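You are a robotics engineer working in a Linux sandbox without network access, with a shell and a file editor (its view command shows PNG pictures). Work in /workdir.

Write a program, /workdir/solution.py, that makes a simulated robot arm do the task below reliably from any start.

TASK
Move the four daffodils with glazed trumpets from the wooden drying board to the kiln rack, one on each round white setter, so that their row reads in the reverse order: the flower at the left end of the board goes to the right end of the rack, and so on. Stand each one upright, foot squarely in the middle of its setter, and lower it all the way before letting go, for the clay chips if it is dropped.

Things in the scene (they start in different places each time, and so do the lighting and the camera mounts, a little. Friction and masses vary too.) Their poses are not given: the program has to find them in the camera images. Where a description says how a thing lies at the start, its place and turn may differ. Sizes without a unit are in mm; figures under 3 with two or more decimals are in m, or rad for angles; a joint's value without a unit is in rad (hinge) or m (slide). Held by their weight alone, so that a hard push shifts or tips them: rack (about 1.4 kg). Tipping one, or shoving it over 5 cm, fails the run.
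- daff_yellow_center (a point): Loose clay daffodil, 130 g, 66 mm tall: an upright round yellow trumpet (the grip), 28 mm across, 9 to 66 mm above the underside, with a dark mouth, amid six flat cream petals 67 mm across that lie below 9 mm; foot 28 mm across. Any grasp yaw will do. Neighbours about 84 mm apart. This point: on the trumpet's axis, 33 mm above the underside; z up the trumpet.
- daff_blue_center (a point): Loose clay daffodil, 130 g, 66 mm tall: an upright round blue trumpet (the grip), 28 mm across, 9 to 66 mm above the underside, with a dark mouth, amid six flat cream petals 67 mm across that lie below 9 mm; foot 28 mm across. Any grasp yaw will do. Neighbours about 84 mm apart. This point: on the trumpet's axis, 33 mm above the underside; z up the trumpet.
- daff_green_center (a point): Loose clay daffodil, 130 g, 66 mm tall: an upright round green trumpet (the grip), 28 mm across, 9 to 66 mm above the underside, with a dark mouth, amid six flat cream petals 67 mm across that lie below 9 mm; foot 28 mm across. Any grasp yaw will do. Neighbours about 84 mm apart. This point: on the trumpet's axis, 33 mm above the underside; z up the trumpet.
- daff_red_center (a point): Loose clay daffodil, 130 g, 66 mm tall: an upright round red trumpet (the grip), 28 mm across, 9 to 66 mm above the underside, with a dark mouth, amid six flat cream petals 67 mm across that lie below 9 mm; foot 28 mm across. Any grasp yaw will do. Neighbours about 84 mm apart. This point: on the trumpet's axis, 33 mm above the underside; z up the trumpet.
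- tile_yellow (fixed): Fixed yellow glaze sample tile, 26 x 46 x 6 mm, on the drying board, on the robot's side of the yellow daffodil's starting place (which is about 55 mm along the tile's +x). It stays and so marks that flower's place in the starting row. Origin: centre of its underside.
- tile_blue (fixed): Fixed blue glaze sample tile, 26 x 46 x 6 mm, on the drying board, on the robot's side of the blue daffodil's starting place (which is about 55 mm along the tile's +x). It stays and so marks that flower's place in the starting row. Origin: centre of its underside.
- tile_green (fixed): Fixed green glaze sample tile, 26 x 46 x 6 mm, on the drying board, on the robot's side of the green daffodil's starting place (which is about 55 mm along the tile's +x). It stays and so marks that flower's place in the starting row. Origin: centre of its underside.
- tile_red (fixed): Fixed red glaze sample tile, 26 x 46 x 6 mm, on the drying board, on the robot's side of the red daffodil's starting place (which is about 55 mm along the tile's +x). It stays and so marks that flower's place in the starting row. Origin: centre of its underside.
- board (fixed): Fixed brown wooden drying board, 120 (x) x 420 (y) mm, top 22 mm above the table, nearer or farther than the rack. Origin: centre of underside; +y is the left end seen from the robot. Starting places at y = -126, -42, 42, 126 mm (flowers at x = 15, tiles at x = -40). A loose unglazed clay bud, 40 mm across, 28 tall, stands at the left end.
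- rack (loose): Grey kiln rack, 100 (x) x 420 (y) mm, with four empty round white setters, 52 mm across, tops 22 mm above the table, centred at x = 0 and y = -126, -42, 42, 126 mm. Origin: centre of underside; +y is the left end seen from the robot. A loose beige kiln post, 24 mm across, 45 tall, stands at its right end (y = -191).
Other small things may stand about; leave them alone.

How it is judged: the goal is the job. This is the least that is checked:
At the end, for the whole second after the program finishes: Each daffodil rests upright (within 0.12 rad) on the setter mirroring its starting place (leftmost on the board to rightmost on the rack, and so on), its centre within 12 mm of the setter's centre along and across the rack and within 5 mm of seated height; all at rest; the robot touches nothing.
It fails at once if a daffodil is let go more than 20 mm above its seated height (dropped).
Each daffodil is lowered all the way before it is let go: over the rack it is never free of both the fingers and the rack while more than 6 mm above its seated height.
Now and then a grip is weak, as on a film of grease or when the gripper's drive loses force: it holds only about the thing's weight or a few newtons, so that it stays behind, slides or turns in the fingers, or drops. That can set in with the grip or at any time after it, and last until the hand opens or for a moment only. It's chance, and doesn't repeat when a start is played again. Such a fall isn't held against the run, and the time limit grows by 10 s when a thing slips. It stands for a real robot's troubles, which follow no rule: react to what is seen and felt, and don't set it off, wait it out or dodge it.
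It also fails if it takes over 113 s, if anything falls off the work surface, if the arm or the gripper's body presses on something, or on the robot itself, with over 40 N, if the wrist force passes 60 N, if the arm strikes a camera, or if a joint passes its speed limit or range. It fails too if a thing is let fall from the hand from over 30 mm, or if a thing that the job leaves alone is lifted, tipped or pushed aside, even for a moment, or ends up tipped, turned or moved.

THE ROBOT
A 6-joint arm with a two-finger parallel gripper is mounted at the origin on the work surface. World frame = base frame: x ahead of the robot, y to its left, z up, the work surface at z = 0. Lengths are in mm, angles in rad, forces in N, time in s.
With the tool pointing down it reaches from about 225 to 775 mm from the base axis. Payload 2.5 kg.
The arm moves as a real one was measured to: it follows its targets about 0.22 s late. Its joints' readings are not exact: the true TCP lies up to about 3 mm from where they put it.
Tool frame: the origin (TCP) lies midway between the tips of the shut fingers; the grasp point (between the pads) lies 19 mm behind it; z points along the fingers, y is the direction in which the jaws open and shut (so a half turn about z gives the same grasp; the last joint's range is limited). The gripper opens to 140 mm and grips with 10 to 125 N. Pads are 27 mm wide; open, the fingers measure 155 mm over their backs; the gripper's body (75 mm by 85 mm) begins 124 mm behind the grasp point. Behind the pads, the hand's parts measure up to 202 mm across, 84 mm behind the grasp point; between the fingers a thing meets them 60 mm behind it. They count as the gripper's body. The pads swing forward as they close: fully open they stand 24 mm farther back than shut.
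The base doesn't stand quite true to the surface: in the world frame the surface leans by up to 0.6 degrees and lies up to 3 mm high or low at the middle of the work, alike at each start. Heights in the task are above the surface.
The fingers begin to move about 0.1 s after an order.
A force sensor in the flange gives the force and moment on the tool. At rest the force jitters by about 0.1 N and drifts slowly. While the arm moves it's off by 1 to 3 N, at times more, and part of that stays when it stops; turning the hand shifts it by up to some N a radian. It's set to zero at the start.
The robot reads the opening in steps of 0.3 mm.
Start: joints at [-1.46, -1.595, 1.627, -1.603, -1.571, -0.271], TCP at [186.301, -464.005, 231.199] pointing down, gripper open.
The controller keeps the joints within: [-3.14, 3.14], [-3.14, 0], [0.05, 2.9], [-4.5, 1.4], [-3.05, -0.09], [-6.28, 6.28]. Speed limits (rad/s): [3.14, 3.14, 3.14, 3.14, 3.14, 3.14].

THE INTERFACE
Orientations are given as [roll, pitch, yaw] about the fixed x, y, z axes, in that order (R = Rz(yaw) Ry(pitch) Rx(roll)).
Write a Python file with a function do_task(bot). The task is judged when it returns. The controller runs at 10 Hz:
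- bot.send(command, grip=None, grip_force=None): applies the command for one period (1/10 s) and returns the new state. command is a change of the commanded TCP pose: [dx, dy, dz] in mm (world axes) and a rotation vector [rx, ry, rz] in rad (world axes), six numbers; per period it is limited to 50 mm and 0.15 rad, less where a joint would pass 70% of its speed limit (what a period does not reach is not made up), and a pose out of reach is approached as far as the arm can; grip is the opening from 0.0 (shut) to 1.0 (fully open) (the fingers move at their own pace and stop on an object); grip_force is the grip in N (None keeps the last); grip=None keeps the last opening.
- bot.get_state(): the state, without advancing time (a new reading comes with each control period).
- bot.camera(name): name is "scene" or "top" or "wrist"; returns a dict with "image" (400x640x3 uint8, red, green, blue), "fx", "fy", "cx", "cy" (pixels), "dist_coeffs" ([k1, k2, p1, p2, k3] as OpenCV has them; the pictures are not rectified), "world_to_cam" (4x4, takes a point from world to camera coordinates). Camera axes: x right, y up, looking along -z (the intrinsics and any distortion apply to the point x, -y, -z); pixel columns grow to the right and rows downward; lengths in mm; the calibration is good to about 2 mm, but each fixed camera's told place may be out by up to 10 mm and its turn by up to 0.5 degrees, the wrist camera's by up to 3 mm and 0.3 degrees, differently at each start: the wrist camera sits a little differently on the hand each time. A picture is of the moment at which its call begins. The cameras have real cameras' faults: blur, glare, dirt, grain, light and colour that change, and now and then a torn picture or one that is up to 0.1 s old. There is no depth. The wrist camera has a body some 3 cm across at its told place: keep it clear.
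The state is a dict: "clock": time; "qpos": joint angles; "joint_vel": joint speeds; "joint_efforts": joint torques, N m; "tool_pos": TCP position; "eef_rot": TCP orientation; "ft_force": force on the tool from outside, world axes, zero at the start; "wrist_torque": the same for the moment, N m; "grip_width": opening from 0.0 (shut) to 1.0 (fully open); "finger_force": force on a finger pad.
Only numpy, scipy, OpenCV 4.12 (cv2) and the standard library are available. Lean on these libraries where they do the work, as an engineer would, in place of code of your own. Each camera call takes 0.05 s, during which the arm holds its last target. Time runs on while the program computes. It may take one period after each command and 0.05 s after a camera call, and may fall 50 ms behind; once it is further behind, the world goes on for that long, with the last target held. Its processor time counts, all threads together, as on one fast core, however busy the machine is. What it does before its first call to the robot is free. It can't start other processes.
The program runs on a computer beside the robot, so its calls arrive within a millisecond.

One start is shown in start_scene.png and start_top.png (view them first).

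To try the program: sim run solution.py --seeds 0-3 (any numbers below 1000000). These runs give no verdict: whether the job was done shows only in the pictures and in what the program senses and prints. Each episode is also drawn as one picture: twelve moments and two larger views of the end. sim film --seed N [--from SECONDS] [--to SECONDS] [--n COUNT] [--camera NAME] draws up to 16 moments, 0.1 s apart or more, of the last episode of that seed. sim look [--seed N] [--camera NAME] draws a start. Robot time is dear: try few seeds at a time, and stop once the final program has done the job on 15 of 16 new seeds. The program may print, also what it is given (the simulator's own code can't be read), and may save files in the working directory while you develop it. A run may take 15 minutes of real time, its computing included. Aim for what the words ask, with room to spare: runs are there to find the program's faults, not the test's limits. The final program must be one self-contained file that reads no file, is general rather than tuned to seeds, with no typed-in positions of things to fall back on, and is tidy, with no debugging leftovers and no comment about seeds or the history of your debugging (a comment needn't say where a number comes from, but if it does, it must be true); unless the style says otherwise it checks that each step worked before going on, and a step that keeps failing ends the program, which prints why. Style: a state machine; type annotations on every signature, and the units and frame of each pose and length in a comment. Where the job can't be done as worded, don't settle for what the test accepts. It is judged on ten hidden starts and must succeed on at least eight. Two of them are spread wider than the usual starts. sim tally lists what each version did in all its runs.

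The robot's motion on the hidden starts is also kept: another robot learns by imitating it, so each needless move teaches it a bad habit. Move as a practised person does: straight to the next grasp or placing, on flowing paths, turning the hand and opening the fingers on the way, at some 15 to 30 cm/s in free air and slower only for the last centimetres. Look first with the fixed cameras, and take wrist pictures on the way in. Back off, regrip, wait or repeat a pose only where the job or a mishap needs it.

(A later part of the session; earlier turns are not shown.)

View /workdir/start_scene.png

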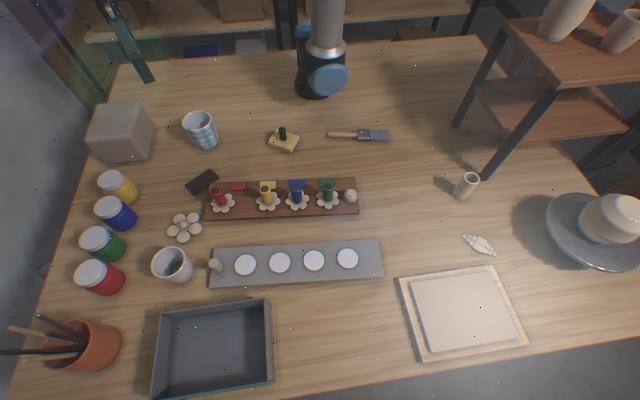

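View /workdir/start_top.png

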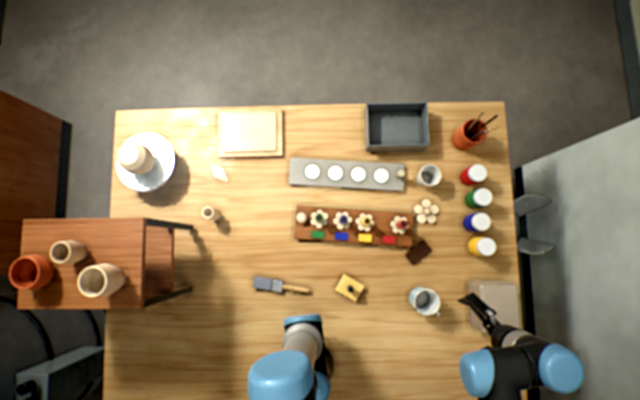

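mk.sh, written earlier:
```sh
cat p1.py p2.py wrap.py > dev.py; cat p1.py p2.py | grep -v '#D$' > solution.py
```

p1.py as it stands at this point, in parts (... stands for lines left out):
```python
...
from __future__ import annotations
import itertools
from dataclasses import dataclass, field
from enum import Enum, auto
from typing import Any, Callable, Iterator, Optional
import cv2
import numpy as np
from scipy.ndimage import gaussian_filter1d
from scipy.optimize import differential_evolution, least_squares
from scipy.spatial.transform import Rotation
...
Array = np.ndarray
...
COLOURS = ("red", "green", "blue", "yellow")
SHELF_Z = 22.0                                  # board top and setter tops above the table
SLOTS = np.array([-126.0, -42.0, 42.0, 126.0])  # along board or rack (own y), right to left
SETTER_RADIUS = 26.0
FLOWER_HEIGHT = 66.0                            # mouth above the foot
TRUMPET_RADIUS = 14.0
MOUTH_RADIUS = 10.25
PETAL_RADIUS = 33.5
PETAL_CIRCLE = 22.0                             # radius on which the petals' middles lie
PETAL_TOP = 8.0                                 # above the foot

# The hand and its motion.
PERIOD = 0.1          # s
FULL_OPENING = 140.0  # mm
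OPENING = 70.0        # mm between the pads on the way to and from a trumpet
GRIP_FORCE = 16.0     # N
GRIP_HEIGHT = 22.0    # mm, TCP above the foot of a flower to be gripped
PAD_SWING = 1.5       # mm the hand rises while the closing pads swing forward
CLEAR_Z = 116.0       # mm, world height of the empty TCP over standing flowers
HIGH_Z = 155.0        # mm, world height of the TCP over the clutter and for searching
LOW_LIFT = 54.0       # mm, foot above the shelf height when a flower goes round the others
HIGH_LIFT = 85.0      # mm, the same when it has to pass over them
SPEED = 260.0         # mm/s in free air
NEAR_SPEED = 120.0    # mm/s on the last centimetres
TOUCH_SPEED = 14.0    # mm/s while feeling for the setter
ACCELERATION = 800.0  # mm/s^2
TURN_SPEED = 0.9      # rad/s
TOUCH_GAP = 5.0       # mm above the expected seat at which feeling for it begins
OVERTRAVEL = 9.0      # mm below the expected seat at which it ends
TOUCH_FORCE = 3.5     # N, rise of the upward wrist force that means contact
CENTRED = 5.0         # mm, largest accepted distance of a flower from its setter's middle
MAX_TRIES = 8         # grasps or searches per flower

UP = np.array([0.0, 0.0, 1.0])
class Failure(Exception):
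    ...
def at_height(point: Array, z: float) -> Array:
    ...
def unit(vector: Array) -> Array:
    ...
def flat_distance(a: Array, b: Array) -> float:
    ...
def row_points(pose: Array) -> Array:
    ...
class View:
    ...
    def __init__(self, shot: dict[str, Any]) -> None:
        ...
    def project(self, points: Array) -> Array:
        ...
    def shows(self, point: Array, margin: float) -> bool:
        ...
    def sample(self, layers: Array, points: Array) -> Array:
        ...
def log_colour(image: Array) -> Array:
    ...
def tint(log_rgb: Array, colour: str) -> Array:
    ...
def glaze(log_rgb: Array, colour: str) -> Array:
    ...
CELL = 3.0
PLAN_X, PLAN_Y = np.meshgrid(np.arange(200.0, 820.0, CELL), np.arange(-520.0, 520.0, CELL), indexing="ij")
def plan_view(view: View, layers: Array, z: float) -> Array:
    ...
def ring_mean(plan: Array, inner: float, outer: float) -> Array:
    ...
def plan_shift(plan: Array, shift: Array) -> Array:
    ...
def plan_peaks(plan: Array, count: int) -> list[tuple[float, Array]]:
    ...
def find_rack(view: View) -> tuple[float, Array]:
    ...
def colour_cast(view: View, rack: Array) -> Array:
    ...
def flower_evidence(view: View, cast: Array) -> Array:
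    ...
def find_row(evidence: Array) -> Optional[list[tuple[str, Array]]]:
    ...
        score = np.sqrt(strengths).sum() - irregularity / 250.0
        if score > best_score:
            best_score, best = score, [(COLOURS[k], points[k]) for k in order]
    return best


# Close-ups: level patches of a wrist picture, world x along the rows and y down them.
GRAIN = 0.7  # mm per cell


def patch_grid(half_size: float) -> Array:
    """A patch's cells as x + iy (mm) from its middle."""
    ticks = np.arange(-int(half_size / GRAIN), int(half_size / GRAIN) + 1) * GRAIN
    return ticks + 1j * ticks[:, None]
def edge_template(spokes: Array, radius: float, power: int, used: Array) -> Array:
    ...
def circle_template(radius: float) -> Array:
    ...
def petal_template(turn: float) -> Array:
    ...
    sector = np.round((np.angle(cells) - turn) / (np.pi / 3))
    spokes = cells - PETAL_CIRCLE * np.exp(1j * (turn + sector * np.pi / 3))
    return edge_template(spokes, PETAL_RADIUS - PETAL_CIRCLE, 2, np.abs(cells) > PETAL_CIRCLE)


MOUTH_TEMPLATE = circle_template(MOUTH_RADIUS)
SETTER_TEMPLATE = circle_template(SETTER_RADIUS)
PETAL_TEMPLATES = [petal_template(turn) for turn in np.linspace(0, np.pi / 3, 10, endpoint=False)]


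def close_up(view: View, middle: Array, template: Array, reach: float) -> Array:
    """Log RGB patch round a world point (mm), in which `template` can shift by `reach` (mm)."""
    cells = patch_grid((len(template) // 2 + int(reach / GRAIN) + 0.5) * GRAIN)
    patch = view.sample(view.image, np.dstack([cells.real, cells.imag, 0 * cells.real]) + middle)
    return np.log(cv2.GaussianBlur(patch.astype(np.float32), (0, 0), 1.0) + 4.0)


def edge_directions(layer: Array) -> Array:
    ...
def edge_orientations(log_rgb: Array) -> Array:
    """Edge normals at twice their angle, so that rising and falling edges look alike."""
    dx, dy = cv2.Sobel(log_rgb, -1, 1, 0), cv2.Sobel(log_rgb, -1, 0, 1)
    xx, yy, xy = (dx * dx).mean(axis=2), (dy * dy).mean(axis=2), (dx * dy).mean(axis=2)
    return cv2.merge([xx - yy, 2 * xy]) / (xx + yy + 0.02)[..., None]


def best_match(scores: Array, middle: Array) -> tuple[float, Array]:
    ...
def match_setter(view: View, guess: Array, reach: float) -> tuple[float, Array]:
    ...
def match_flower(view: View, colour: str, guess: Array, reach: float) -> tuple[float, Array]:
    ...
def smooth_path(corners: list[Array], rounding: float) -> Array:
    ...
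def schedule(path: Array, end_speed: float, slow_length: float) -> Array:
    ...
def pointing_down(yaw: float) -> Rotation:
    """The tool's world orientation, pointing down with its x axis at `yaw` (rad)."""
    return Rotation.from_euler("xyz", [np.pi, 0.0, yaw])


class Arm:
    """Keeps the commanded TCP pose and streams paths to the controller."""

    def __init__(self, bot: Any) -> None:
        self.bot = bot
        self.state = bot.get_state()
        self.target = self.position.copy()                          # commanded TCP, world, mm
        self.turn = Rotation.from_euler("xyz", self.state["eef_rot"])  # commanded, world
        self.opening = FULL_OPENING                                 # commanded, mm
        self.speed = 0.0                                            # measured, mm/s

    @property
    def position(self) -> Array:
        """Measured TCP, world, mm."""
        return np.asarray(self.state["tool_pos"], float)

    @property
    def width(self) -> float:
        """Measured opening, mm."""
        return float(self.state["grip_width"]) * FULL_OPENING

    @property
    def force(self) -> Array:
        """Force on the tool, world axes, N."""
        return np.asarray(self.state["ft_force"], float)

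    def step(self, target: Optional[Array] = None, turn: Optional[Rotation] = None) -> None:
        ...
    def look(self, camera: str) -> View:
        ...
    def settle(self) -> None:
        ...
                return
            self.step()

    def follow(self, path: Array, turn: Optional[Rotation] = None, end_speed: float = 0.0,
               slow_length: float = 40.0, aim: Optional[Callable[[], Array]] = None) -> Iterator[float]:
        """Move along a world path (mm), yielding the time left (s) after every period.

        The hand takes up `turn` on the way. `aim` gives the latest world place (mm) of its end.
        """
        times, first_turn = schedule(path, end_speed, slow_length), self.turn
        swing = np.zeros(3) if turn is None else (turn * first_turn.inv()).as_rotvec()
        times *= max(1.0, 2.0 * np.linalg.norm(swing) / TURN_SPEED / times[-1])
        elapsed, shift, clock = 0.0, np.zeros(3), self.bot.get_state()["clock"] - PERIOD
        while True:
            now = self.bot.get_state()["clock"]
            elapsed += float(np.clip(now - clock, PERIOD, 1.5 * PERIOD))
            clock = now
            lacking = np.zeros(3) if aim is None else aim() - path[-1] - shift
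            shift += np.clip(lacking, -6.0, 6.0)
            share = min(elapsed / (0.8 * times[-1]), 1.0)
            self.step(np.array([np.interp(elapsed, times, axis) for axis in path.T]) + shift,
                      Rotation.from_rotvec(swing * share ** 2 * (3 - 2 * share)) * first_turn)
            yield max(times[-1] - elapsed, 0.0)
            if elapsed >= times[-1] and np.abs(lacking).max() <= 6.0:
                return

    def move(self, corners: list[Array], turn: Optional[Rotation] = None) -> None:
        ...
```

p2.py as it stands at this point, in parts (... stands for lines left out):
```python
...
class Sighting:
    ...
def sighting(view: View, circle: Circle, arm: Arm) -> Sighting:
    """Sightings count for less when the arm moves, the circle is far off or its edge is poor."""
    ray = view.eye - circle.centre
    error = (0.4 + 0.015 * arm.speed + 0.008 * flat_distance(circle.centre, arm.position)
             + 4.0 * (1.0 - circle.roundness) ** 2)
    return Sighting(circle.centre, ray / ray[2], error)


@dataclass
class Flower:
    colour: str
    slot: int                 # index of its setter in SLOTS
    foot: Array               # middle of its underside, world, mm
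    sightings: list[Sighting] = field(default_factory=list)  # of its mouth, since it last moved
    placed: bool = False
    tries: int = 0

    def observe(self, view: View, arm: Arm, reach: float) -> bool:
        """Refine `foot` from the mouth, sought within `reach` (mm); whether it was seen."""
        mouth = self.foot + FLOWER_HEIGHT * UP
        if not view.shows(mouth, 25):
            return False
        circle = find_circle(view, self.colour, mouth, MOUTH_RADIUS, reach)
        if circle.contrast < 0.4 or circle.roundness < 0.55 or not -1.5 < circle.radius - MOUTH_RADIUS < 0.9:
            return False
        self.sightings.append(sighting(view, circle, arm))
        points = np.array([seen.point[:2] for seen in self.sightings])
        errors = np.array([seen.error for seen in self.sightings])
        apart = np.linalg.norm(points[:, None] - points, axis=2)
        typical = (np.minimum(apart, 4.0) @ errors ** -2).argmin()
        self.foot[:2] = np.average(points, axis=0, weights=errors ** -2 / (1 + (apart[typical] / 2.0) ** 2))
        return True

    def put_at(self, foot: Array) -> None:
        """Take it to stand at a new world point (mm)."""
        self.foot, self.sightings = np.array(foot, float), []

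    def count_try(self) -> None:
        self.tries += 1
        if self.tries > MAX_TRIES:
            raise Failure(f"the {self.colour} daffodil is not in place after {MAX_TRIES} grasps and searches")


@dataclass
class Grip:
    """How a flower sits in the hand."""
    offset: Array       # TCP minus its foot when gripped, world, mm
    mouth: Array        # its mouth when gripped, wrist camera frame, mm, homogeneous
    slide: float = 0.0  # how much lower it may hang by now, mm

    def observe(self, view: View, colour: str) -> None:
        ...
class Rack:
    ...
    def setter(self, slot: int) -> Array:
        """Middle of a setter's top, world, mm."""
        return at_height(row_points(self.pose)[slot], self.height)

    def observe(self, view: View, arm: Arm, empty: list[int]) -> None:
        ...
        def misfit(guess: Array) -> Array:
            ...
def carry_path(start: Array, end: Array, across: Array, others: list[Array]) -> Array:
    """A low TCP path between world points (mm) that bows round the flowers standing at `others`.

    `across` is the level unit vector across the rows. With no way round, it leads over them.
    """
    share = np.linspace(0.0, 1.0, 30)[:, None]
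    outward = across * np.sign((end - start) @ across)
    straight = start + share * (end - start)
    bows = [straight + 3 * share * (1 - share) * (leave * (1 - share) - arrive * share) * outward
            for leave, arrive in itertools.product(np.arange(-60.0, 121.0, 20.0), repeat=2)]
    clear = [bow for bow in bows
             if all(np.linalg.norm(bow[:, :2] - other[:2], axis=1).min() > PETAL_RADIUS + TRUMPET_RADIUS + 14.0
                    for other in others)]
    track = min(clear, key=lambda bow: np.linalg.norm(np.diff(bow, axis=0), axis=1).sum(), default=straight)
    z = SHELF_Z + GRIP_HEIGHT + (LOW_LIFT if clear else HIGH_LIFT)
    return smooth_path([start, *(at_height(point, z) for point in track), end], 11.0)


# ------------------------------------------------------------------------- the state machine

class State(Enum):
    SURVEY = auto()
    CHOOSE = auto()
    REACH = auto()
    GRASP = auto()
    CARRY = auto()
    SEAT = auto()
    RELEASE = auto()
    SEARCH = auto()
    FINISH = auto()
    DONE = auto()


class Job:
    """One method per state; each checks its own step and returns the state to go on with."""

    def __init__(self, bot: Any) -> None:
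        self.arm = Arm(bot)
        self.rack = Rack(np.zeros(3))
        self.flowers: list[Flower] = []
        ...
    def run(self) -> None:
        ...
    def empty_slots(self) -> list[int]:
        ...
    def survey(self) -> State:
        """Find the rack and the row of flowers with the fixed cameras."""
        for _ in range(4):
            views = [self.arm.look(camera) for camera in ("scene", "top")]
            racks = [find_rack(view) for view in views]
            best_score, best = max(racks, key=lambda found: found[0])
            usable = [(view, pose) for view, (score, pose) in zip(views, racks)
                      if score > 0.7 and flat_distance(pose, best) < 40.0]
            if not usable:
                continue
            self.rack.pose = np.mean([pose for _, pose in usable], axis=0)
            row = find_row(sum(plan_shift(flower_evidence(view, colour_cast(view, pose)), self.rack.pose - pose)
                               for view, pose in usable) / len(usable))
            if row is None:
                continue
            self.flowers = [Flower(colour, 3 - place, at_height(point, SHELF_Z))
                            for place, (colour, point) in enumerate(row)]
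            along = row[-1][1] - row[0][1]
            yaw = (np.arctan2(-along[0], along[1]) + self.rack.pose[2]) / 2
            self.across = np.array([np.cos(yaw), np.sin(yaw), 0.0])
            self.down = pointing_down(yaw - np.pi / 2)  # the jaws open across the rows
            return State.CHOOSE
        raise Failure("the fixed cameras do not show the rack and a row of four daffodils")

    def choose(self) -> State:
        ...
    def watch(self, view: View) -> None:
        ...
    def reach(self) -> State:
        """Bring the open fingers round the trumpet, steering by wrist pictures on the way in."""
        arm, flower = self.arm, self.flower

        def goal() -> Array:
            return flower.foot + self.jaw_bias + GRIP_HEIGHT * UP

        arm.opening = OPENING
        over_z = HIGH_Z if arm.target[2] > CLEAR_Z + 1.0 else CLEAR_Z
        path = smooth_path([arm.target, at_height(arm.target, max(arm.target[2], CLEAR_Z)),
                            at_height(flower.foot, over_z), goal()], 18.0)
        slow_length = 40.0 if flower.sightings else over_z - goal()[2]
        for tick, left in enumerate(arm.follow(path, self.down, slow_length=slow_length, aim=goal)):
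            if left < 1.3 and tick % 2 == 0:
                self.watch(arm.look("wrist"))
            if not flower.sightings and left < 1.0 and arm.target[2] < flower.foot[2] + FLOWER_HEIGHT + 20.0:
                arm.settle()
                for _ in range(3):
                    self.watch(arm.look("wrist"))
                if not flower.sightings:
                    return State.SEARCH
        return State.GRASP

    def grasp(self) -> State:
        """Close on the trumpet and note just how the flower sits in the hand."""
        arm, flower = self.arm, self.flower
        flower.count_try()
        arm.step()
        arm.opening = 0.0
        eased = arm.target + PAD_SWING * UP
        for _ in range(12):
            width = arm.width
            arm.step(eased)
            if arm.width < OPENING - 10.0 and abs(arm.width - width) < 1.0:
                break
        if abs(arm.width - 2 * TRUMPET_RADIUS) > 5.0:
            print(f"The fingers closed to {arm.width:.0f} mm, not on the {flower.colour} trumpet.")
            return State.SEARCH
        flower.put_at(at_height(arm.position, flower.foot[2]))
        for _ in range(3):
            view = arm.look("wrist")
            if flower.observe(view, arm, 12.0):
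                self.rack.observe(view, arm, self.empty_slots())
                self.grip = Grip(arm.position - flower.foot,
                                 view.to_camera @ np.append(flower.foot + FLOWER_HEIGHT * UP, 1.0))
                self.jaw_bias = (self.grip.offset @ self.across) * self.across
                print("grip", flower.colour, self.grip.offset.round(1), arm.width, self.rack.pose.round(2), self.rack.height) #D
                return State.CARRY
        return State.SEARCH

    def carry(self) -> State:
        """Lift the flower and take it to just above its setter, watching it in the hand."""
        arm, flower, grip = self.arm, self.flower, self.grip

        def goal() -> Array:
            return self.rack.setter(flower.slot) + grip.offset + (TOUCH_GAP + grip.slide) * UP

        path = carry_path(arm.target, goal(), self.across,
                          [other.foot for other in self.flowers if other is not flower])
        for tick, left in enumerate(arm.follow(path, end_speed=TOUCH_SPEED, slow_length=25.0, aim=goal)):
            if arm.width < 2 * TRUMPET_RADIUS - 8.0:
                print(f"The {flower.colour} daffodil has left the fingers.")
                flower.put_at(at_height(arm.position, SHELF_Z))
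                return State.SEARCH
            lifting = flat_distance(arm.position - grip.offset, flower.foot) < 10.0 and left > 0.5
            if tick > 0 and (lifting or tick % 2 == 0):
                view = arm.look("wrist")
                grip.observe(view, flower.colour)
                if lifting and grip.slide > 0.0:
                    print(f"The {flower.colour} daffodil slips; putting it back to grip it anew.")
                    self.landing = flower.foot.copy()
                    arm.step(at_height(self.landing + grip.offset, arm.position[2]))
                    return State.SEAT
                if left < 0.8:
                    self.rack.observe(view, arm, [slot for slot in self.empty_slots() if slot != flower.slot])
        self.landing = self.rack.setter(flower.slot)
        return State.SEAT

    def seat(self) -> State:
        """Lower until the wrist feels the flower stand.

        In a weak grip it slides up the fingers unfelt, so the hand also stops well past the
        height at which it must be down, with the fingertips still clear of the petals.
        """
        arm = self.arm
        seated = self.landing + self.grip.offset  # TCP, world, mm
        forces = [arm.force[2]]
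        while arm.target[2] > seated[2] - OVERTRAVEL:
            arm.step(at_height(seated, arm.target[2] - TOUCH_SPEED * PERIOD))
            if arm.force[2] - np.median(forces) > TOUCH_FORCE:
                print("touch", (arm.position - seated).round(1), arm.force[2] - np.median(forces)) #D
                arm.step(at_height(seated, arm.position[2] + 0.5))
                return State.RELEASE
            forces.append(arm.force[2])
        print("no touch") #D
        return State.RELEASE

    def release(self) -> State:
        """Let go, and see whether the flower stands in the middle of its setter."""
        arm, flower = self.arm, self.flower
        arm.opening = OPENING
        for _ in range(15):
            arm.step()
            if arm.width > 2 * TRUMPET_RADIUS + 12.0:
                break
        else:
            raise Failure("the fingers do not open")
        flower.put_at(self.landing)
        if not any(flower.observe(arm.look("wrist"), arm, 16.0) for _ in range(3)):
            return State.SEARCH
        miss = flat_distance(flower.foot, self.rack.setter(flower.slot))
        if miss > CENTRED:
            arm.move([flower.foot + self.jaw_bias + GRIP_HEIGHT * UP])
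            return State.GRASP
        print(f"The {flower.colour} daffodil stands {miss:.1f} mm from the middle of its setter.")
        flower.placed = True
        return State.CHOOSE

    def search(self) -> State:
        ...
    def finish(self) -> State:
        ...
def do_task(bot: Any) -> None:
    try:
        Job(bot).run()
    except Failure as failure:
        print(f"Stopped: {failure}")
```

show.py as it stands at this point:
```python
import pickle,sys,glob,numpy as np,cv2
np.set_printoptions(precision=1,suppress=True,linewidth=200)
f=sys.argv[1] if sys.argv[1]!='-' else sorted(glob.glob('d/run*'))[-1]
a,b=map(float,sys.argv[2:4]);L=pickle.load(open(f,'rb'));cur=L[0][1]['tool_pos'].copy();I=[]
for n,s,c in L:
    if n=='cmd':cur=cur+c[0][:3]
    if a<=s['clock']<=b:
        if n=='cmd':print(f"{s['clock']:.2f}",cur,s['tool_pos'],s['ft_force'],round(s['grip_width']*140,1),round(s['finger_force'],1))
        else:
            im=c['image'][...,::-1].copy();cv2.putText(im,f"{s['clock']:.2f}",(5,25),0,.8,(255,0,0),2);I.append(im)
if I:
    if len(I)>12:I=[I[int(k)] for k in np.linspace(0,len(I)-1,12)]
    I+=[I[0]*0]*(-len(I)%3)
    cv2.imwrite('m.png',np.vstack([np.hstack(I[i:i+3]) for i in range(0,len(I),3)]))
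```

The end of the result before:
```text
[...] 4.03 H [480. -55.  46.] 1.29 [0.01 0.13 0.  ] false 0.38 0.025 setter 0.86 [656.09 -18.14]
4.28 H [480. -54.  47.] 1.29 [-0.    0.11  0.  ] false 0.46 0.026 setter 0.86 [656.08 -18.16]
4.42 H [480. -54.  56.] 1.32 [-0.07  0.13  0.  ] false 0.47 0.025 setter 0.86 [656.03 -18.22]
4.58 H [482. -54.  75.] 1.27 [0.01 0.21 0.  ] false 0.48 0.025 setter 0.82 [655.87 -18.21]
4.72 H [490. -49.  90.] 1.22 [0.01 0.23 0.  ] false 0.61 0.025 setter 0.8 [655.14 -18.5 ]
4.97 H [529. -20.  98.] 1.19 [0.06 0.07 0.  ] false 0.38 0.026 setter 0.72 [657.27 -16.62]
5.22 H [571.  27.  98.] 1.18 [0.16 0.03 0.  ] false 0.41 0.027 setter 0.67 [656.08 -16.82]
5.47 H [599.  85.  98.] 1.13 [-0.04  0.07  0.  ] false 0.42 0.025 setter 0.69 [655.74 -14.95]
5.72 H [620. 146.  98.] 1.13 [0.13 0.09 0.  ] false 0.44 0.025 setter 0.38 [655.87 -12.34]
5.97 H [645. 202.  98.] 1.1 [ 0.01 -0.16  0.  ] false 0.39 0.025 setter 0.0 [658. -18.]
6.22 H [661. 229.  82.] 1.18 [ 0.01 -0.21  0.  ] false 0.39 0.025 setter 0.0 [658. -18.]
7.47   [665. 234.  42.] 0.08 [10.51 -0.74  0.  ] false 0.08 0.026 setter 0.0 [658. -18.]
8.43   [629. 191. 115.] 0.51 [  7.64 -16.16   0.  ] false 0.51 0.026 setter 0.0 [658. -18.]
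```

```bash
cd /workdir; python3 - <<'E'
s=open('p1.py').read()
s=s.replace("GRAIN = 0.7  #","GRAIN = 1.0  #").replace("np.pi / 3, 10, endpoint","np.pi / 3, 8, endpoint").replace("(0, 0), 1.0) + 4.0","(0, 0), 0.7) + 4.0").replace("xx + yy + 0.02","xx + yy + 0.04")
s=s.replace("GRIP_FORCE = 16.0","GRIP_FORCE = 12.0").replace("TOUCH_SPEED = 14.0","TOUCH_SPEED = 11.0").replace("TOUCH_GAP = 5.0","TOUCH_GAP = 4.0")
s=s.replace("latest world place (mm) of its end","latest world xy (mm) of its end")
s=s.replace('''np.zeros(3) if aim is None else aim() - path[-1] - shift
''','''np.zeros(3) if aim is None else at_height(aim() - path[-1] - shift, 0.0)
''')
open('p1.py','w').write(s)
E
cat > p2.py <<'E'
# ------------------------------------------------------------------- what is known of the scene

FIRM_MATCH = 0.92  # match_flower score that only a flower reaches
FAINT_MATCH = 0.4  # score that will do where one is known to be


@dataclass
class Sighting:
    """A wrist camera's line of sight to a point."""
    point: Array  # world, mm
    ray: Array    # world direction, scaled to 1 mm of height
    error: float  # expected error, mm


def sighting(view: View, point: Array, arm: Arm, clear: bool) -> Sighting:
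    """A sighting of a world point (mm) counts for less when faint, far off or made at speed."""
    ray = view.eye - point
    error = (0.4 if clear else 1.5) + 0.015 * arm.speed + 0.008 * flat_distance(point, arm.position)
    return Sighting(point, ray / ray[2], error)


@dataclass
class Flower:
    colour: str
    slot: int                 # index of its setter in SLOTS
    foot: Array               # middle of its underside, world, mm
    known: bool = False       # `foot` is good to a few mm
    sightings: list[Sighting] = field(default_factory=list)  # of `foot`, since it last moved
    placed: bool = False
    tries: int = 0

    def observe(self, view: View, arm: Arm) -> float:
        """Refine `foot` from a wrist picture; returns the match's score, 0 if it was not seen."""
        if not view.shows(self.foot + FLOWER_HEIGHT * UP, 25):
            return 0.0
        score, foot = match_flower(view, self.colour, self.foot, 6.0) if self.known else (0.0, self.foot)
        if score < FIRM_MATCH:
            wide = match_flower(view, self.colour, self.foot, 24.0)
            if wide[0] >= FIRM_MATCH:
                score, foot = wide
            elif score < FAINT_MATCH:
                return 0.0
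        self.sightings.append(sighting(view, foot, arm, score >= FIRM_MATCH))
        points = np.array([seen.point for seen in self.sightings])
        weights = np.array([seen.error for seen in self.sightings]) ** -2
        apart = np.linalg.norm(points[:, None] - points, axis=2)
        typical = (np.minimum(apart, 4.0) @ weights).argmin()
        self.foot = np.average(points, axis=0, weights=weights / (1 + (apart[typical] / 2.0) ** 2))
        self.known = True
        return score

    def put_at(self, foot: Array) -> None:
        """Take it to stand at a new world point (mm)."""
        self.foot, self.sightings, self.known = np.array(foot, float), [], True

    def count_try(self) -> None:
        self.tries += 1
        if self.tries > MAX_TRIES:
            raise Failure(f"the {self.colour} daffodil is not in place after {MAX_TRIES} grasps and searches")


@dataclass
class Grip:
    """How a flower sits in the hand."""
    offset: Array       # TCP minus its foot when gripped, world, mm
    foot: Array         # its foot when gripped, wrist camera frame, mm, homogeneous
    score: float        # how well the wrist camera saw it then; 0 if not at all
    slide: float = 0.0  # how much lower it may hang by now, mm

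    def observe(self, view: View, colour: str) -> None:
        """Update `slide`. The camera looks aslant: 3 mm of it shift the flower 1 mm sideways."""
        if not self.score:
            return
        foot = (view.to_world @ self.foot)[:3]
        best = 0.6 * self.score
        for slide in np.arange(0.0, FLOWER_HEIGHT - GRIP_HEIGHT, 7.0):
            score, found = match_flower(view, colour, foot - slide * UP, 4.0)
            shift = flat_distance(found, foot)
            if slide == 0.0 and score > 0.7 * self.score and shift < 1.0:
                self.slide = 0.0
                return
            if score > best:
                best, self.slide = score, slide + 3.0 * shift
        print("   slide", round(self.slide, 1), round(best, 2), round(self.score, 2)) #D


@dataclass
class Rack:
    pose: Array                # world [x mm, y mm, yaw rad]
    sightings: list[tuple[int, Sighting]] = field(default_factory=list)  # with the setter's slot

    def setter(self, slot: int) -> Array:
        """Middle of a setter's top, world, mm."""
        return at_height(row_points(self.pose)[slot], SHELF_Z)

    def observe(self, view: View, arm: Arm, empty: list[int]) -> None:
        """Refine the pose from those of the empty setters that a wrist picture shows."""
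        count = len(self.sightings)
        for slot in empty:
            if view.shows(self.setter(slot), 30):
                score, middle = match_setter(view, self.setter(slot), 24.0 if count < 6 else 10.0)
                if score > 0.6:
                    self.sightings.append((slot, sighting(view, middle, arm, score > 0.75)))
        if len(self.sightings) == count:
            return
        slots = [slot for slot, _ in self.sightings]
        points = np.array([seen.point[:2] for _, seen in self.sightings])
        rays = np.array([seen.ray[:2] for _, seen in self.sightings])
        errors = np.array([[seen.error] for _, seen in self.sightings])

        def misfit(guess: Array) -> Array:
            """`guess` is world [x mm, y mm, yaw rad] and the setters' height above SHELF_Z, mm."""
            return np.append((points + rays * guess[3] - row_points(guess)[slots]) / errors,
                             [(guess[2] - self.pose[2]) / 0.02, guess[3] / 2.0])

        self.pose = least_squares(misfit, np.append(self.pose, 0.0), loss="soft_l1",
                                  x_scale=[1.0, 1.0, 0.01, 1.0], max_nfev=12).x[:3]


def carry_path(start: Array, end: Array, across: Array, others: list[Array]) -> Array:
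    """A low TCP path between world points (mm) that bows round the flowers standing at `others`.

    `across` is the level unit vector across the rows. With no way round, it leads over them.
    """
    share = np.linspace(0.0, 1.0, 30)[:, None]
    straight = start + share * (end - start)
    bows = [straight + 3 * share * (1 - share) * (early * (1 - share) + late * share) * across
            for early, late in itertools.product(np.arange(-120.0, 121.0, 20.0), repeat=2)]
    clear = [bow for bow in bows
             if all(np.linalg.norm(bow[:, :2] - other[:2], axis=1).min() > PETAL_RADIUS + TRUMPET_RADIUS + 14.0
                    for other in others)]
    track = min(clear, key=lambda bow: np.linalg.norm(np.diff(bow, axis=0), axis=1).sum(), default=straight)
    z = SHELF_Z + GRIP_HEIGHT + (LOW_LIFT if clear else HIGH_LIFT)
    return smooth_path([start, *(at_height(point, z) for point in track), end], 11.0)


# ------------------------------------------------------------------------- the state machine

class State(Enum):
    SURVEY = auto()
    CHOOSE = auto()
    REACH = auto()
    GRASP = auto()
    CARRY = auto()
    SEAT = auto()
    RELEASE = auto()
    SEARCH = auto()
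    FINISH = auto()
    DONE = auto()


class Job:
    """One method per state; each checks its own step and returns the state to go on with."""

    def __init__(self, bot: Any) -> None:
        self.arm = Arm(bot)
        self.rack = Rack(np.zeros(3))
        self.flowers: list[Flower] = []  # in the order in which they are moved
        self.flower: Flower              # the one being moved
        self.grip: Grip                  # how it sits in the hand
        self.landing = np.zeros(3)       # where its foot is to be set down, world, mm
        self.down = self.arm.turn        # the hand's working orientation, world
        self.across = np.zeros(3)        # level unit vector across the rows, world
        self.jaw_bias = np.zeros(3)      # the wrist camera's error as the shut jaws show it, world, mm

    def run(self) -> None:
        steps = {State.SURVEY: self.survey, State.CHOOSE: self.choose, State.REACH: self.reach,
                 State.GRASP: self.grasp, State.CARRY: self.carry, State.SEAT: self.seat,
                 State.RELEASE: self.release, State.SEARCH: self.search, State.FINISH: self.finish}
        state = State.SURVEY
        while state is not State.DONE:
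            state = steps[state]()

    def waiting(self) -> list[Flower]:
        return [flower for flower in self.flowers if not flower.placed]

    def grasp_point(self) -> Array:
        """TCP (world, mm) for gripping the present flower."""
        return self.flower.foot + self.jaw_bias + GRIP_HEIGHT * UP

    def watch(self, view: View) -> None:
        """Refine the rack and the next two flowers from a wrist picture."""
        before = self.rack.pose
        self.rack.observe(view, self.arm, [flower.slot for flower in self.waiting()])
        for flower in self.waiting():
            if not flower.known:  # the fixed cameras' error is much the same at the rack and the board
                flower.foot = flower.foot + at_height(self.rack.pose - before, 0.0)
        for flower in self.waiting()[:2]:
            flower.observe(view, self.arm)

    def survey(self) -> State:
        """Find the rack and the row of flowers with the fixed cameras."""
        for _ in range(4):
            views = [self.arm.look(camera) for camera in ("scene", "top")]
            racks = [find_rack(view) for view in views]
            best_score, best = max(racks, key=lambda found: found[0])
            usable = [(view, pose) for view, (score, pose) in zip(views, racks)
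                      if score > 0.7 and flat_distance(pose, best) < 40.0]
            if not usable:
                continue
            self.rack.pose = np.mean([pose for _, pose in usable], axis=0)
            row = find_row(sum(plan_shift(flower_evidence(view, colour_cast(view, pose)), self.rack.pose - pose)
                               for view, pose in usable) / len(usable))
            if row is None:
                continue
            self.flowers = [Flower(colour, 3 - place, at_height(point, SHELF_Z))
                            for place, (colour, point) in enumerate(row)]
            along = row[-1][1] - row[0][1]
            yaw = (np.arctan2(-along[0], along[1]) + self.rack.pose[2]) / 2
            self.across = np.array([np.cos(yaw), np.sin(yaw), 0.0])
            self.down = pointing_down(yaw - np.pi / 2)  # the jaws open across the rows
            return State.CHOOSE
        raise Failure("the fixed cameras do not show the rack and a row of four daffodils")

    def choose(self) -> State:
        """Work from the right end of the board, which is nearest to where the hand starts."""
        if not self.waiting():
            return State.FINISH
        self.flower = self.waiting()[0]
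        return State.REACH

    def reach(self) -> State:
        """Bring the open fingers round the trumpet, steering by wrist pictures on the way in."""
        arm, flower = self.arm, self.flower
        arm.opening = OPENING
        over_z = HIGH_Z if arm.target[2] > HIGH_Z else CLEAR_Z
        path = smooth_path([arm.target, at_height(arm.target, max(arm.target[2], CLEAR_Z)),
                            at_height(self.grasp_point(), over_z), self.grasp_point()], 18.0)
        slow_length = 40.0 if flower.known else over_z - path[-1, 2]
        for tick, left in enumerate(arm.follow(path, self.down, slow_length=slow_length, aim=self.grasp_point)):
            if left < 1.2 and tick % 2 == 0:
                self.watch(arm.look("wrist"))
            if not flower.known and left < 1.0 and arm.target[2] < flower.foot[2] + FLOWER_HEIGHT + 20.0:
                arm.settle()
                for _ in range(2):
                    self.watch(arm.look("wrist"))
                if not flower.known:
                    print(f"The wrist camera does not show the {flower.colour} daffodil.")
                    return State.SEARCH
        return State.GRASP

    def grasp(self) -> State:
        """Close on the trumpet and note just how the flower sits in the hand."""
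        arm, flower = self.arm, self.flower
        flower.count_try()
        arm.step()
        if not arm.grip_trumpet(arm.target + PAD_SWING * UP):
            print(f"The fingers closed to {arm.width:.0f} mm, not on the {flower.colour} trumpet.")
            return State.SEARCH
        flower.put_at(at_height(arm.position - self.jaw_bias, flower.foot[2]))
        for _ in range(3):
            view = arm.look("wrist")
            score = flower.observe(view, arm)
            if score:
                break
        self.rack.observe(view, arm, [other.slot for other in self.waiting()])
        self.grip = Grip(arm.position - flower.foot, view.to_camera @ np.append(flower.foot, 1.0), score)
        self.jaw_bias = np.clip(self.grip.offset @ self.across, -4.0, 4.0) * self.across
        print("grip", flower.colour, self.grip.offset.round(1), round(score, 2), round(arm.state["clock"], 1)) #D
        return State.CARRY

    def carry(self) -> State:
        """Lift the flower and take it to just above its setter, watching it in the hand."""
        arm, flower, grip = self.arm, self.flower, self.grip

        def goal() -> Array:
            return self.rack.setter(flower.slot) + grip.offset + TOUCH_GAP * UP

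        path = carry_path(arm.target, goal(), self.across,
                          [other.foot for other in self.flowers if other is not flower])
        trail = [arm.position] * 3
        for tick, left in enumerate(arm.follow(path, end_speed=TOUCH_SPEED, slow_length=25.0, aim=goal)):
            trail.append(arm.position)
            DROP(self, left) #D
            if not arm.holding:
                print(f"The {flower.colour} daffodil has left the fingers.")
                flower.put_at(at_height(trail[-3], SHELF_Z))
                return State.SEARCH
            lifting = flat_distance(arm.position - grip.offset, flower.foot) < 10.0 and left > 0.6
            if tick > 0 and (lifting or tick % 2 == 0):
                view = arm.look("wrist")
                grip.observe(view, flower.colour)
                if lifting and grip.slide:
                    print(f"The {flower.colour} daffodil slips; setting it back to grip it anew.")
                    self.landing = flower.foot
                    arm.step(at_height(self.landing + grip.offset, arm.position[2]))
                    arm.step()
                    arm.settle()
                    return State.SEAT
                if left < 0.8:
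                    self.rack.observe(view, arm, [other.slot for other in self.waiting() if other is not flower])
            if grip.slide and left < 0.6 and arm.target[2] < goal()[2] + grip.slide + 15.0:
                print(f"The {flower.colour} daffodil has slid in the fingers; feeling for the setter early.")
                break
        self.landing = self.rack.setter(flower.slot)
        return State.SEAT

    def seat(self) -> State:
        """Lower until the wrist feels the flower stand.

        In a weak grip it slides up the fingers unfelt, so the hand also stops well past the
        height at which it must be down, with the fingertips still clear of the petals.
        """
        arm = self.arm
        seated = self.landing + self.grip.offset  # TCP, world, mm
        felt = arm.feel_down(seated - OVERTRAVEL * UP)
        print("touch", felt, (arm.position - seated).round(1)) #D
        if not arm.holding:
            self.flower.put_at(self.landing)
            return State.SEARCH
        return State.RELEASE

    def release(self) -> State:
        """Let go, and see whether the flower stands in the middle of its setter."""
        arm, flower = self.arm, self.flower
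        arm.let_go()
        flower.put_at(self.landing)
        if not any(flower.observe(arm.look("wrist"), arm) for _ in range(3)):
            print(f"The {flower.colour} daffodil is not seen where it was set down.")
            return State.SEARCH
        miss = flat_distance(flower.foot, self.rack.setter(flower.slot))
        if miss > CENTRED:
            arm.move([self.grasp_point()])
            return State.GRASP
        print(f"The {flower.colour} daffodil stands {miss:.1f} mm from the middle of its setter.")
        flower.placed = True
        return State.CHOOSE

    def search(self) -> State:
        arm = self.arm
        arm.opening = OPENING
        arm.move([at_height(arm.target, CLEAR_Z + 10), at_height(self.flower.foot + [0, 60, 0], 170.0)])
        arm.settle()
        print("SEARCH", self.flower.colour, self.flower.foot, arm.state["clock"], self.rack.pose)
        for n in ("wrist", "scene", "top"):
            arm.look(n)
        self.flower.placed = True
        return State.CHOOSE

    def finish(self) -> State:
        self.arm.move([at_height(self.arm.target, CLEAR_Z)])
        self.arm.settle()
        for n in ("wrist", "scene", "top"):
            self.arm.look(n)
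        return State.DONE


def do_task(bot: Any) -> None:
    try:
        Job(bot).run()
    except Failure as failure:
        print(f"Stopped: {failure}")
E
python3 - <<'E'
s=open('p1.py').read()
s=s.replace('''    @property
    def force(self) -> Array:
        """Force on the tool, world axes, N."""
        return np.asarray(self.state["ft_force"], float)
''','''    @property
    def holding(self) -> bool:
        """Whether the fingers stand a trumpet's width apart."""
        return abs(self.width - 2 * TRUMPET_RADIUS) < 6.0
''')
s=s.rstrip()+'''

    def feel_down(self, lowest: Array) -> bool:
        """Creep down over the world point `lowest` (mm), at most to it; whether contact was felt."""
        forces = [self.state["ft_force"][2]]  # upward, N
        while self.target[2] > lowest[2] and self.holding:
            self.step(at_height(lowest, self.target[2] - TOUCH_SPEED * PERIOD))
            if self.state["ft_force"][2] - np.median(forces) > TOUCH_FORCE:
                self.step(at_height(lowest, self.position[2] + 0.5))
                return True
            forces.append(self.state["ft_force"][2])
        return False

    def grip_trumpet(self, target: Array) -> bool:
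        """Close the fingers with the TCP at a world point (mm); whether they hold a trumpet."""
        wide, self.opening = self.width, 0.0
        for _ in range(12):
            width = self.width
            self.step(target)
            if self.width < wide - 5.0 and abs(self.width - width) < 1.0:
                break
        return self.holding

    def let_go(self) -> None:
        """Open until the pads are clear of a trumpet; they go on opening by themselves."""
        self.opening = OPENING
        for _ in range(15):
            self.step()
            if self.width > 2 * TRUMPET_RADIUS + 12.0:
                return
        raise Failure("the fingers do not open")


'''
open('p1.py','w').write(s)
s=open('wrap.py').read()
open('wrap.py','w').write(s+'''
def DROP(job, left): pass
''')
open('drop.py','w').write('''
import random
_d = {}
def DROP(job, left):
    f = job.flower
    if f.colour not in _d: _d[f.colour] = random.SystemRandom().uniform(0.25, 0.7)
    a, b = f.foot[0], job.rack.setter(f.slot)[0]
    if _d[f.colour] and (job.arm.position[0] - a) / (b - a) > _d[f.colour] - 0.2:
        print("test drop", f.colour, job.arm.position.round()); job.arm.opening = 38.0; _d[f.colour] = 0
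''')
E
sh mk.sh; sim run dev.py --seeds 1; sim run dev.py --seeds 4
```

```text
seed 1: stopped at 54.14 s: the program stopped with an error, or used up its computing time (54.14 s, 0.14 s of it while the program computed)
  peaks (forces smoothed over 0.04 s; joint_speed as a share of its limit): {'wrist_N': 28.92, 'joint_speed': 0.23}
  printed:
    Traceback (most recent call last):
      File "/workdir/dev.py", line 822, in do_task
        name = f'd/run{time.time_ns()}.pkl'; print(name); pickle.dump(log, open(name, 'wb'))
                                                          ~~~~~~~~~~~^^^^^^^^^^^^^^^^^^^^^^^
    OSError: [Errno 27] File too large
    grip blue [-0.5 -0.1 23.5] 0.53 4.2
    touch True [ 0.5  0.1 -1.6]
    The blue daffodil stands 0.9 mm from the middle of its setter.
    grip yellow [-4.6 -1.8 23.3] 0.47 10.7
       slide 5.9 0.44 0.47
    The yellow daffodil slips; setting it back to grip it anew.
    touch False [ 0.  -0.  -7.5]
    grip yellow [-4.9 -2.3 23.2] 0.46 14.7
       slide 6.9 0.49 0.46
    The yellow daffodil slips; setting it back to grip it anew.
    touch True [ 0.6 -0.1 -0.4]
    grip yellow [-4.8 -2.2 23.3] 0.46 20.0
       slide 7.1 0.44 0.46
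    The yellow daffodil slips; setting it back to grip it anew.
    touch True [ 0.6 -0.1 -0.4]
    grip yellow [-4.6 -2.  23.3] 0.49 25.2
       slide 7.9 0.44 0.49
    The yellow daffodil slips; setting it back to grip it anew.
    touch True [ 0.6 -0.1 -0.4]
    grip yellow [-4.8 -2.  23.3] 0.49 30.5
       slide 6.7 0.45 0.49
    The yellow daffodil slips; setting it back to grip it anew.
    touch True [ 0.6 -0.1 -0.4]
    grip yellow [-4.5 -2.  23.3] 0.46 35.7
       slide 4.4 0.62 0.46
       slide 5.5 0.69 0.46
       slide 8.4 0.63 0.46
    The yellow daffodil has slid in the fingers; feeling for the setter early.
    touch True [ 1.   0.1 -1.2]
    The yellow daffodil stands 3.2 mm from the middle of its setter.
    grip red [-2.3 -0.2 23.8] 0.84 42.3
    touch True [ 0.7 -0.1 -0.4]
    The red daffodil stands 0.9 mm from the middle of its setter.
    grip green [-1.2  0.1 23.8] 0.5 47.3
       slide 22.0 0.48 0.5
    The green daffodil has slid in the fingers; feeling for the setter early.
    touch True [ 0.7 -0.3  0.1]
    The green daffodil stands 1.2 mm from the middle of its setter.
    d/run1799226454309504456.pkl
seed 1 drawn, picture: /workdir/pics/film_22_1.png
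1 run
seed 4: ran (26.72 s, 0.23 s of it while the program computed)
  peaks (forces smoothed over 0.04 s; joint_speed as a share of its limit): {'wrist_N': 16.46, 'joint_speed': 0.26}
  printed:
    grip red [ 1.   0.5 23.7] 1.29 3.5
       slide 11.4 1.12 1.29
    The red daffodil has slid in the fingers; feeling for the setter early.
    touch True [ 0.4 -0.   2.8]
    The red daffodil stands 0.7 mm from the middle of its setter.
    grip green [ 1.2  0.2 23.6] 1.23 11.0
    touch True [ 0.5 -0.2 -0.1]
    The green daffodil stands 0.7 mm from the middle of its setter.
    grip blue [ 0.7 -0.1 23.8] 1.31 15.8
    touch True [ 0.6 -0.3  0.3]
    The blue daffodil stands 0.6 mm from the middle of its setter.
    grip yellow [ 0.8  0.  23.4] 1.34 21.1
    touch True [ 0.4 -0.2  0.8]
    The yellow daffodil stands 0.2 mm from the middle of its setter.
    d/run1799226507204814231.pkl
seed 4 drawn, picture: /workdir/pics/film_23_4.png
1 run
```

```bash
cd /workdir; rm d/run1799226454309504456.pkl; python3 - <<'E'
s=open('wrap.py').read()
s=s.replace("        name = f'd/run","        log = [(n, st, c if n == 'cmd' else {**c, 'image': cv2.imencode('.png', c['image'])[1]}) for n, st, c in log]\n        name = f'd/run")
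open('wrap.py','w').write(s)
open('ld.py','w').write('''import pickle,cv2
def load(f):
    return [(n,s,c if n=='cmd' or c['image'].ndim==3 else {**c,'image':cv2.imdecode(c['image'],1)}) for n,s,c in pickle.load(open(f,'rb'))]
''')
s=open('show.py').read().replace("pickle.load(open(f,'rb'))","__import__('ld').load(f)").replace("im=c['image'][...,::-1].copy();","im=c['image'][...,::-1].copy();im=im if im.mean()>50 else (np.clip(im/np.percentile(im,99.5),0,1)**.6*255).astype('u1');")
open('show.py','w').write(s)
E
cat > t4.py <<'E'
exec(open('p1.py').read())
from ld import load
import sys
np.set_printoptions(precision=1,suppress=True,linewidth=200)
def parts(view,colour,guess,reach):
    rim = tint(close_up(view, guess + FLOWER_HEIGHT * UP, MOUTH_TEMPLATE, reach), colour)
    mouth = cv2.matchTemplate(edge_directions(rim), MOUTH_TEMPLATE, cv2.TM_CCORR)
    outline = edge_orientations(close_up(view, guess + PETAL_TOP * UP, PETAL_TEMPLATES[0], reach))
    petals = np.max([cv2.matchTemplate(outline, template, cv2.TM_CCORR) for template in PETAL_TEMPLATES], axis=0)
    o=''
    for m in(mouth,petals):
        s,p=best_match(m,guess);l=np.unravel_index(m.argmax(),m.shape);y,x=np.indices(m.shape)
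        o+=f' | {s:.2f} {(p-guess)[:2]} 2nd {m[np.hypot(y-l[0],x-l[1])>3].max():.2f}'
    return o
f=sys.argv[1];cols=sys.argv[2].split(',');k=-1;was=False
for n,s,c in load(f):
    if n!='wrist':continue
    held=.15<s['grip_width']<.22
    if held and not was:k+=1
    was=held
    if held:print(round(s['clock'],2),cols[k],parts(View(c),cols[k],s['tool_pos']-[0,0,23.5],9))
E
python3 t4.py d/run1799225591282048401.pkl blue; python3 t4.py d/run1799225649911470697.pkl green,red,blue,yellow;python3 t4.py d/run1799226507204814231.pkl red,green,blue,yellow | head -24
cat p1.py p2.py wrap.py drop.py > devdrop.py; sim run devdrop.py --seeds 1-2
```

```text
4.35 blue  | 0.00 [0. 0.] 2nd 0.19 | 0.45 [0.5 0.1] 2nd 0.37
4.4 blue  | 0.00 [0. 0.] 2nd 0.18 | 0.45 [0.5 0.1] 2nd 0.38
4.45 blue  | 0.00 [0. 0.] 2nd 0.18 | 0.44 [ 0.5 -0.2] 2nd 0.36
4.15 green  | 0.52 [-1.3 -0.3] 2nd 0.37 | 0.50 [-2.   0.1] 2nd 0.38
4.4 green  | 0.54 [-1.3 -0.3] 2nd 0.39 | 0.51 [-2. -0.] 2nd 0.36
4.55 green  | 0.53 [-1.3 -0.3] 2nd 0.30 | 0.52 [-1.9 -0.2] 2nd 0.35
4.7 green  | 0.54 [-1.3 -0.2] 2nd 0.28 | 0.49 [-1.8 -0. ] 2nd 0.35
4.85 green  | 0.50 [-1.2 -0.3] 2nd 0.29 | 0.44 [-1.8  0.2] 2nd 0.34
5.1 green  | 0.50 [-1.1 -0.3] 2nd 0.26 | 0.43 [-1.8  0.1] 2nd 0.37
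5.35 green  | 0.49 [-1.1 -0.4] 2nd 0.25 | 0.42 [-1.6  0.3] 2nd 0.39
5.6 green  | 0.48 [-1.2 -0.5] 2nd 0.27 | 0.41 [-1.9  0.3] 2nd 0.35
5.85 green  | 0.47 [-1.2 -0.5] 2nd 0.29 | 0.43 [-1.8  0.4] 2nd 0.32
6.1 green  | 0.46 [-1.1 -0.5] 2nd 0.29 | 0.38 [-2.3  0.1] 2nd 0.29
6.35 green  | 0.47 [-0.9 -0.8] 2nd 0.29 | 0.34 [-1.7  0.6] 2nd 0.30
10.25 red  | 0.64 [-1.2 -0.2] 2nd 0.42 | 0.50 [-2.4  0.4] 2nd 0.38
10.5 red  | 0.64 [-1.1 -0.2] 2nd 0.44 | 0.50 [-2.4  0.5] 2nd 0.39
10.65 red  | 0.64 [-1.1 -0.3] 2nd 0.45 | 0.52 [-2.3  0.2] 2nd 0.36
10.8 red  | 0.61 [-1.3 -0.4] 2nd 0.44 | 0.50 [-2.2  0.3] 2nd 0.34
10.95 red  | 0.63 [-1.1 -0.3] 2nd 0.42 | 0.44 [-1.9  0.3] 2nd 0.36
11.2 red  | 0.60 [-1.1 -0.4] 2nd 0.42 | 0.40 [-1.8  0.3] 2nd 0.31
11.45 red  | 0.61 [-1.1 -0.4] 2nd 0.45 | 0.44 [-2.1  0.6] 2nd 0.31
11.7 red  | 0.63 [-1.3 -0.3] 2nd 0.43 | 0.39 [-2.1  0.4] 2nd 0.30
11.95 red  | 0.66 [-1.3 -0.3] 2nd 0.41 | 0.33 [-1.6  0.7] 2nd 0.31
15.45 blue  | 0.59 [-1.3 -0.2] 2nd 0.33 | 0.47 [-2.5  0.7] 2nd 0.37
15.7 blue  | 0.59 [-1.4 -0.2] 2nd 0.33 | 0.47 [-2.6  0.7] 2nd 0.37
15.85 blue  | 0.58 [-1.4 -0.2] 2nd 0.49 | 0.48 [-2.4  0.6] 2nd 0.34
16.0 blue  | 0.57 [-1.5 -0.1] 2nd 0.35 | 0.45 [-2.3  0.6] 2nd 0.36
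16.15 blue  | 0.57 [-1.4 -0. ] 2nd 0.31 | 0.43 [-2.2  0.7] 2nd 0.36
16.4 blue  | 0.56 [-1.2 -0.2] 2nd 0.30 | 0.39 [-2.2  0.8] 2nd 0.28
16.65 blue  | 0.53 [-1.4 -0.3] 2nd 0.25 | 0.42 [-2.7  0.9] 2nd 0.30
16.9 blue  | 0.54 [-1.4 -0.4] 2nd 0.35 | 0.37 [-2.1  0.8] 2nd 0.32
17.15 blue  | 0.56 [-1.3 -0.2] 2nd 0.36 | 0.38 [-2.5  0.7] 2nd 0.36
20.5 yellow  | 0.51 [-0.8  0.1] 2nd 0.43 | 0.40 [-2.2  0.5] 2nd 0.32
20.75 yellow  | 0.50 [-0.6  0.2] 2nd 0.44 | 0.41 [-2.1  0.4] 2nd 0.31
20.9 yellow  | 0.49 [-0.6  0.2] 2nd 0.42 | 0.43 [-2.   0.5] 2nd 0.34
21.05 yellow  | 0.48 [-0.8  0. ] 2nd 0.36 | 0.39 [-1.6  0.2] 2nd 0.31
21.2 yellow  | 0.48 [-0.7  0.1] 2nd 0.36 | 0.32 [2.3 3.3] 2nd 0.31
21.45 yellow  | 0.48 [-0.7  0. ] 2nd 0.42 | 0.33 [-1.8  0.9] 2nd 0.30
21.7 yellow  | 0.44 [-0.8  0.4] 2nd 0.37 | 0.33 [-1.5  0.9] 2nd 0.26
21.95 yellow  | 0.45 [-0.1 -1. ] 2nd 0.38 | 0.29 [-1.4  0.7] 2nd 0.28
22.2 yellow  | 0.45 [-0.9 -0.3] 2nd 0.33 | 0.36 [-1.5  0.9] 2nd 0.29
22.45 yellow  | 0.44 [-0.9 -0.5] 2nd 0.36 | 0.30 [-1.6  1.2] 2nd 0.30
3.48 red  | 0.90 [-1.  -0.8] 2nd 0.47 | 0.41 [-1.6 -0.1] 2nd 0.39
3.73 red  | 0.90 [-1.  -0.9] 2nd 0.48 | 0.41 [ 0.6 -0.2] 2nd 0.39
3.88 red  | 0.90 [-1.  -0.9] 2nd 0.46 | 0.41 [-1.4 -0.2] 2nd 0.34
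4.03 red  | 0.90 [-1.  -0.9] 2nd 0.47 | 0.39 [-1.2 -0.4] 2nd 0.29
4.17 red  | 0.90 [-1.1 -0.9] 2nd 0.48 | 0.35 [-0.9 -0.6] 2nd 0.28
4.42 red  | 0.89 [-1.  -0.9] 2nd 0.48 | 0.35 [0.6 0.1] 2nd 0.32
4.67 red  | 0.89 [-1.1 -0.9] 2nd 0.48 | 0.29 [1.  0.4] 2nd 0.26
4.92 red  | 0.89 [-1.  -0.9] 2nd 0.45 | 0.36 [0.6 0.1] 2nd 0.29
5.17 red  | 0.89 [-1.1 -0.9] 2nd 0.41 | 0.33 [0.7 0.1] 2nd 0.25
5.42 red  | 0.87 [-1.  -2.2] 2nd 0.30 | 0.27 [7.2 2. ] 2nd 0.25
10.97 green  | 0.87 [-1.  -0.5] 2nd 0.39 | 0.39 [-1.7  0.4] 2nd 0.34
11.22 green  | 0.87 [-1.  -0.6] 2nd 0.38 | 0.40 [-1.6  0.5] 2nd 0.34
11.38 green  | 0.87 [-1.  -0.6] 2nd 0.42 | 0.42 [-1.8  0.3] 2nd 0.34
11.53 green  | 0.87 [-1.1 -0.6] 2nd 0.39 | 0.37 [-1.6  0.4] 2nd 0.32
11.68 green  | 0.87 [-1.1 -0.6] 2nd 0.39 | 0.32 [-1.5  0.5] 2nd 0.26
11.93 green  | 0.87 [-1.1 -0.7] 2nd 0.35 | 0.33 [-1.8  0.4] 2nd 0.32
12.18 green  | 0.87 [-1.  -0.7] 2nd 0.34 | 0.33 [6.5 2.2] 2nd 0.29
12.43 green  | 0.87 [-1.1 -0.5] 2nd 0.45 | 0.28 [5.9 0.8] 2nd 0.26
12.68 green  | 0.87 [-1.  -0.5] 2nd 0.53 | 0.31 [6.3 2.3] 2nd 0.30
15.82 blue  | 0.90 [-0.9 -0.4] 2nd 0.44 | 0.43 [-0.5  0.7] 2nd 0.31
16.07 blue  | 0.90 [-0.8 -0.4] 2nd 0.46 | 0.44 [-0.5  0.6] 2nd 0.30
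16.23 blue  | 0.89 [-0.8 -0.4] 2nd 0.46 | 0.47 [-0.2  0.4] 2nd 0.30
16.38 blue  | 0.89 [-0.9 -0.4] 2nd 0.46 | 0.38 [-0.6  0.7] 2nd 0.24
16.52 blue  | 0.90 [-1.  -0.4] 2nd 0.45 | 0.33 [-0.7  0.8] 2nd 0.24
seed 1: ran (25.87 s, 0.57 s of it while the program computed)
  peaks (forces smoothed over 0.04 s; joint_speed as a share of its limit): {'wrist_N': 18.55, 'joint_speed': 0.23}
  printed:
    grip blue [-0.6  0.1 23.5] 0.53 4.2
    test drop blue [585. -67.  96.]
    The blue daffodil has left the fingers.
    SEARCH blue [584.52031927 -67.47729048  22.        ] 6.6333 [4.16233096e+02 1.11761534e+02 6.66134153e-16]
    grip yellow [-5.6 -1.3 23.7] 0.48 8.3
       slide 4.1 0.45 0.48
    The yellow daffodil slips; setting it back to grip it anew.
    touch True [ 0.6 -0.1 -0.3]
    grip yellow [-4.6 -1.9 23.3] 0.49 10.5
       slide 31.3 0.35 0.49
    test drop yellow [525.  53.  98.]
       slide 3.3 0.61 0.49
    The yellow daffodil has left the fingers.
    SEARCH yellow [524.93707639  53.31630865  22.        ] 13.2833 [ 4.17236088e+02  1.12120039e+02 -1.36942309e-02]
    grip red [-2.4 -0.4 23.8] 0.86 15.2
    test drop red [529.  73. 129.]
    The red daffodil has left the fingers.
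    SEARCH red [528.75201038  73.48703634  22.        ] 17.9333 [ 4.17752191e+02  1.11907468e+02 -2.18480206e-02]
    grip green [-1.2  0.5 23.6] 0.52 19.8
    test drop green [500. 126.  99.]
    The green daffodil has left the fingers.
    SEARCH green [499.67317443 125.80420104  22.        ] 22.8833 [ 4.17771062e+02  1.11926958e+02 -2.25590430e-02]
    d/run1799226590683538059.pkl
seed 2: ran (24.09 s, 0.64 s of it while the program computed)
  peaks (forces smoothed over 0.04 s; joint_speed as a share of its limit): {'wrist_N': 6.92, 'joint_speed': 0.28}
  printed:
    grip green [ 1.7 -0.3 23.9] 1.25 3.8
    test drop green [538. -17.  98.]
    The green daffodil has left the fingers.
    SEARCH green [537.76252598 -16.81699152  22.        ] 6.4417 [ 6.45612630e+02  1.02215184e+02 -8.00000000e-02]
    grip yellow [ 1.1  0.  23.6] 1.23 8.3
    test drop yellow [576.  82. 130.]
    The yellow daffodil has left the fingers.
    SEARCH yellow [576.19169908  82.07195774  22.        ] 11.1417 [ 6.47654189e+02  1.02834305e+02 -9.83092445e-02]
    grip red [ 1.7  0.3 23.4] 1.24 13.2
    test drop red [549.  76. 129.]
    The red daffodil has left the fingers.
    SEARCH red [548.79565134  75.51613683  22.        ] 15.9917 [ 6.47317446e+02  1.02943400e+02 -9.69906623e-02]
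    grip blue [ 1.7  0.2 23.5] 1.39 17.9
    test drop blue [567.  71. 129.]
    The blue daffodil has left the fingers.
    SEARCH blue [566.92799486  70.97158832  22.        ] 20.9917 [ 6.47317446e+02  1.02943400e+02 -9.69906623e-02]
    d/run1799226582669986085.pkl
seed 1 drawn, picture: /workdir/pics/film_25_1.png
seed 2 drawn, picture: /workdir/pics/film_25_2.png
2 run
```

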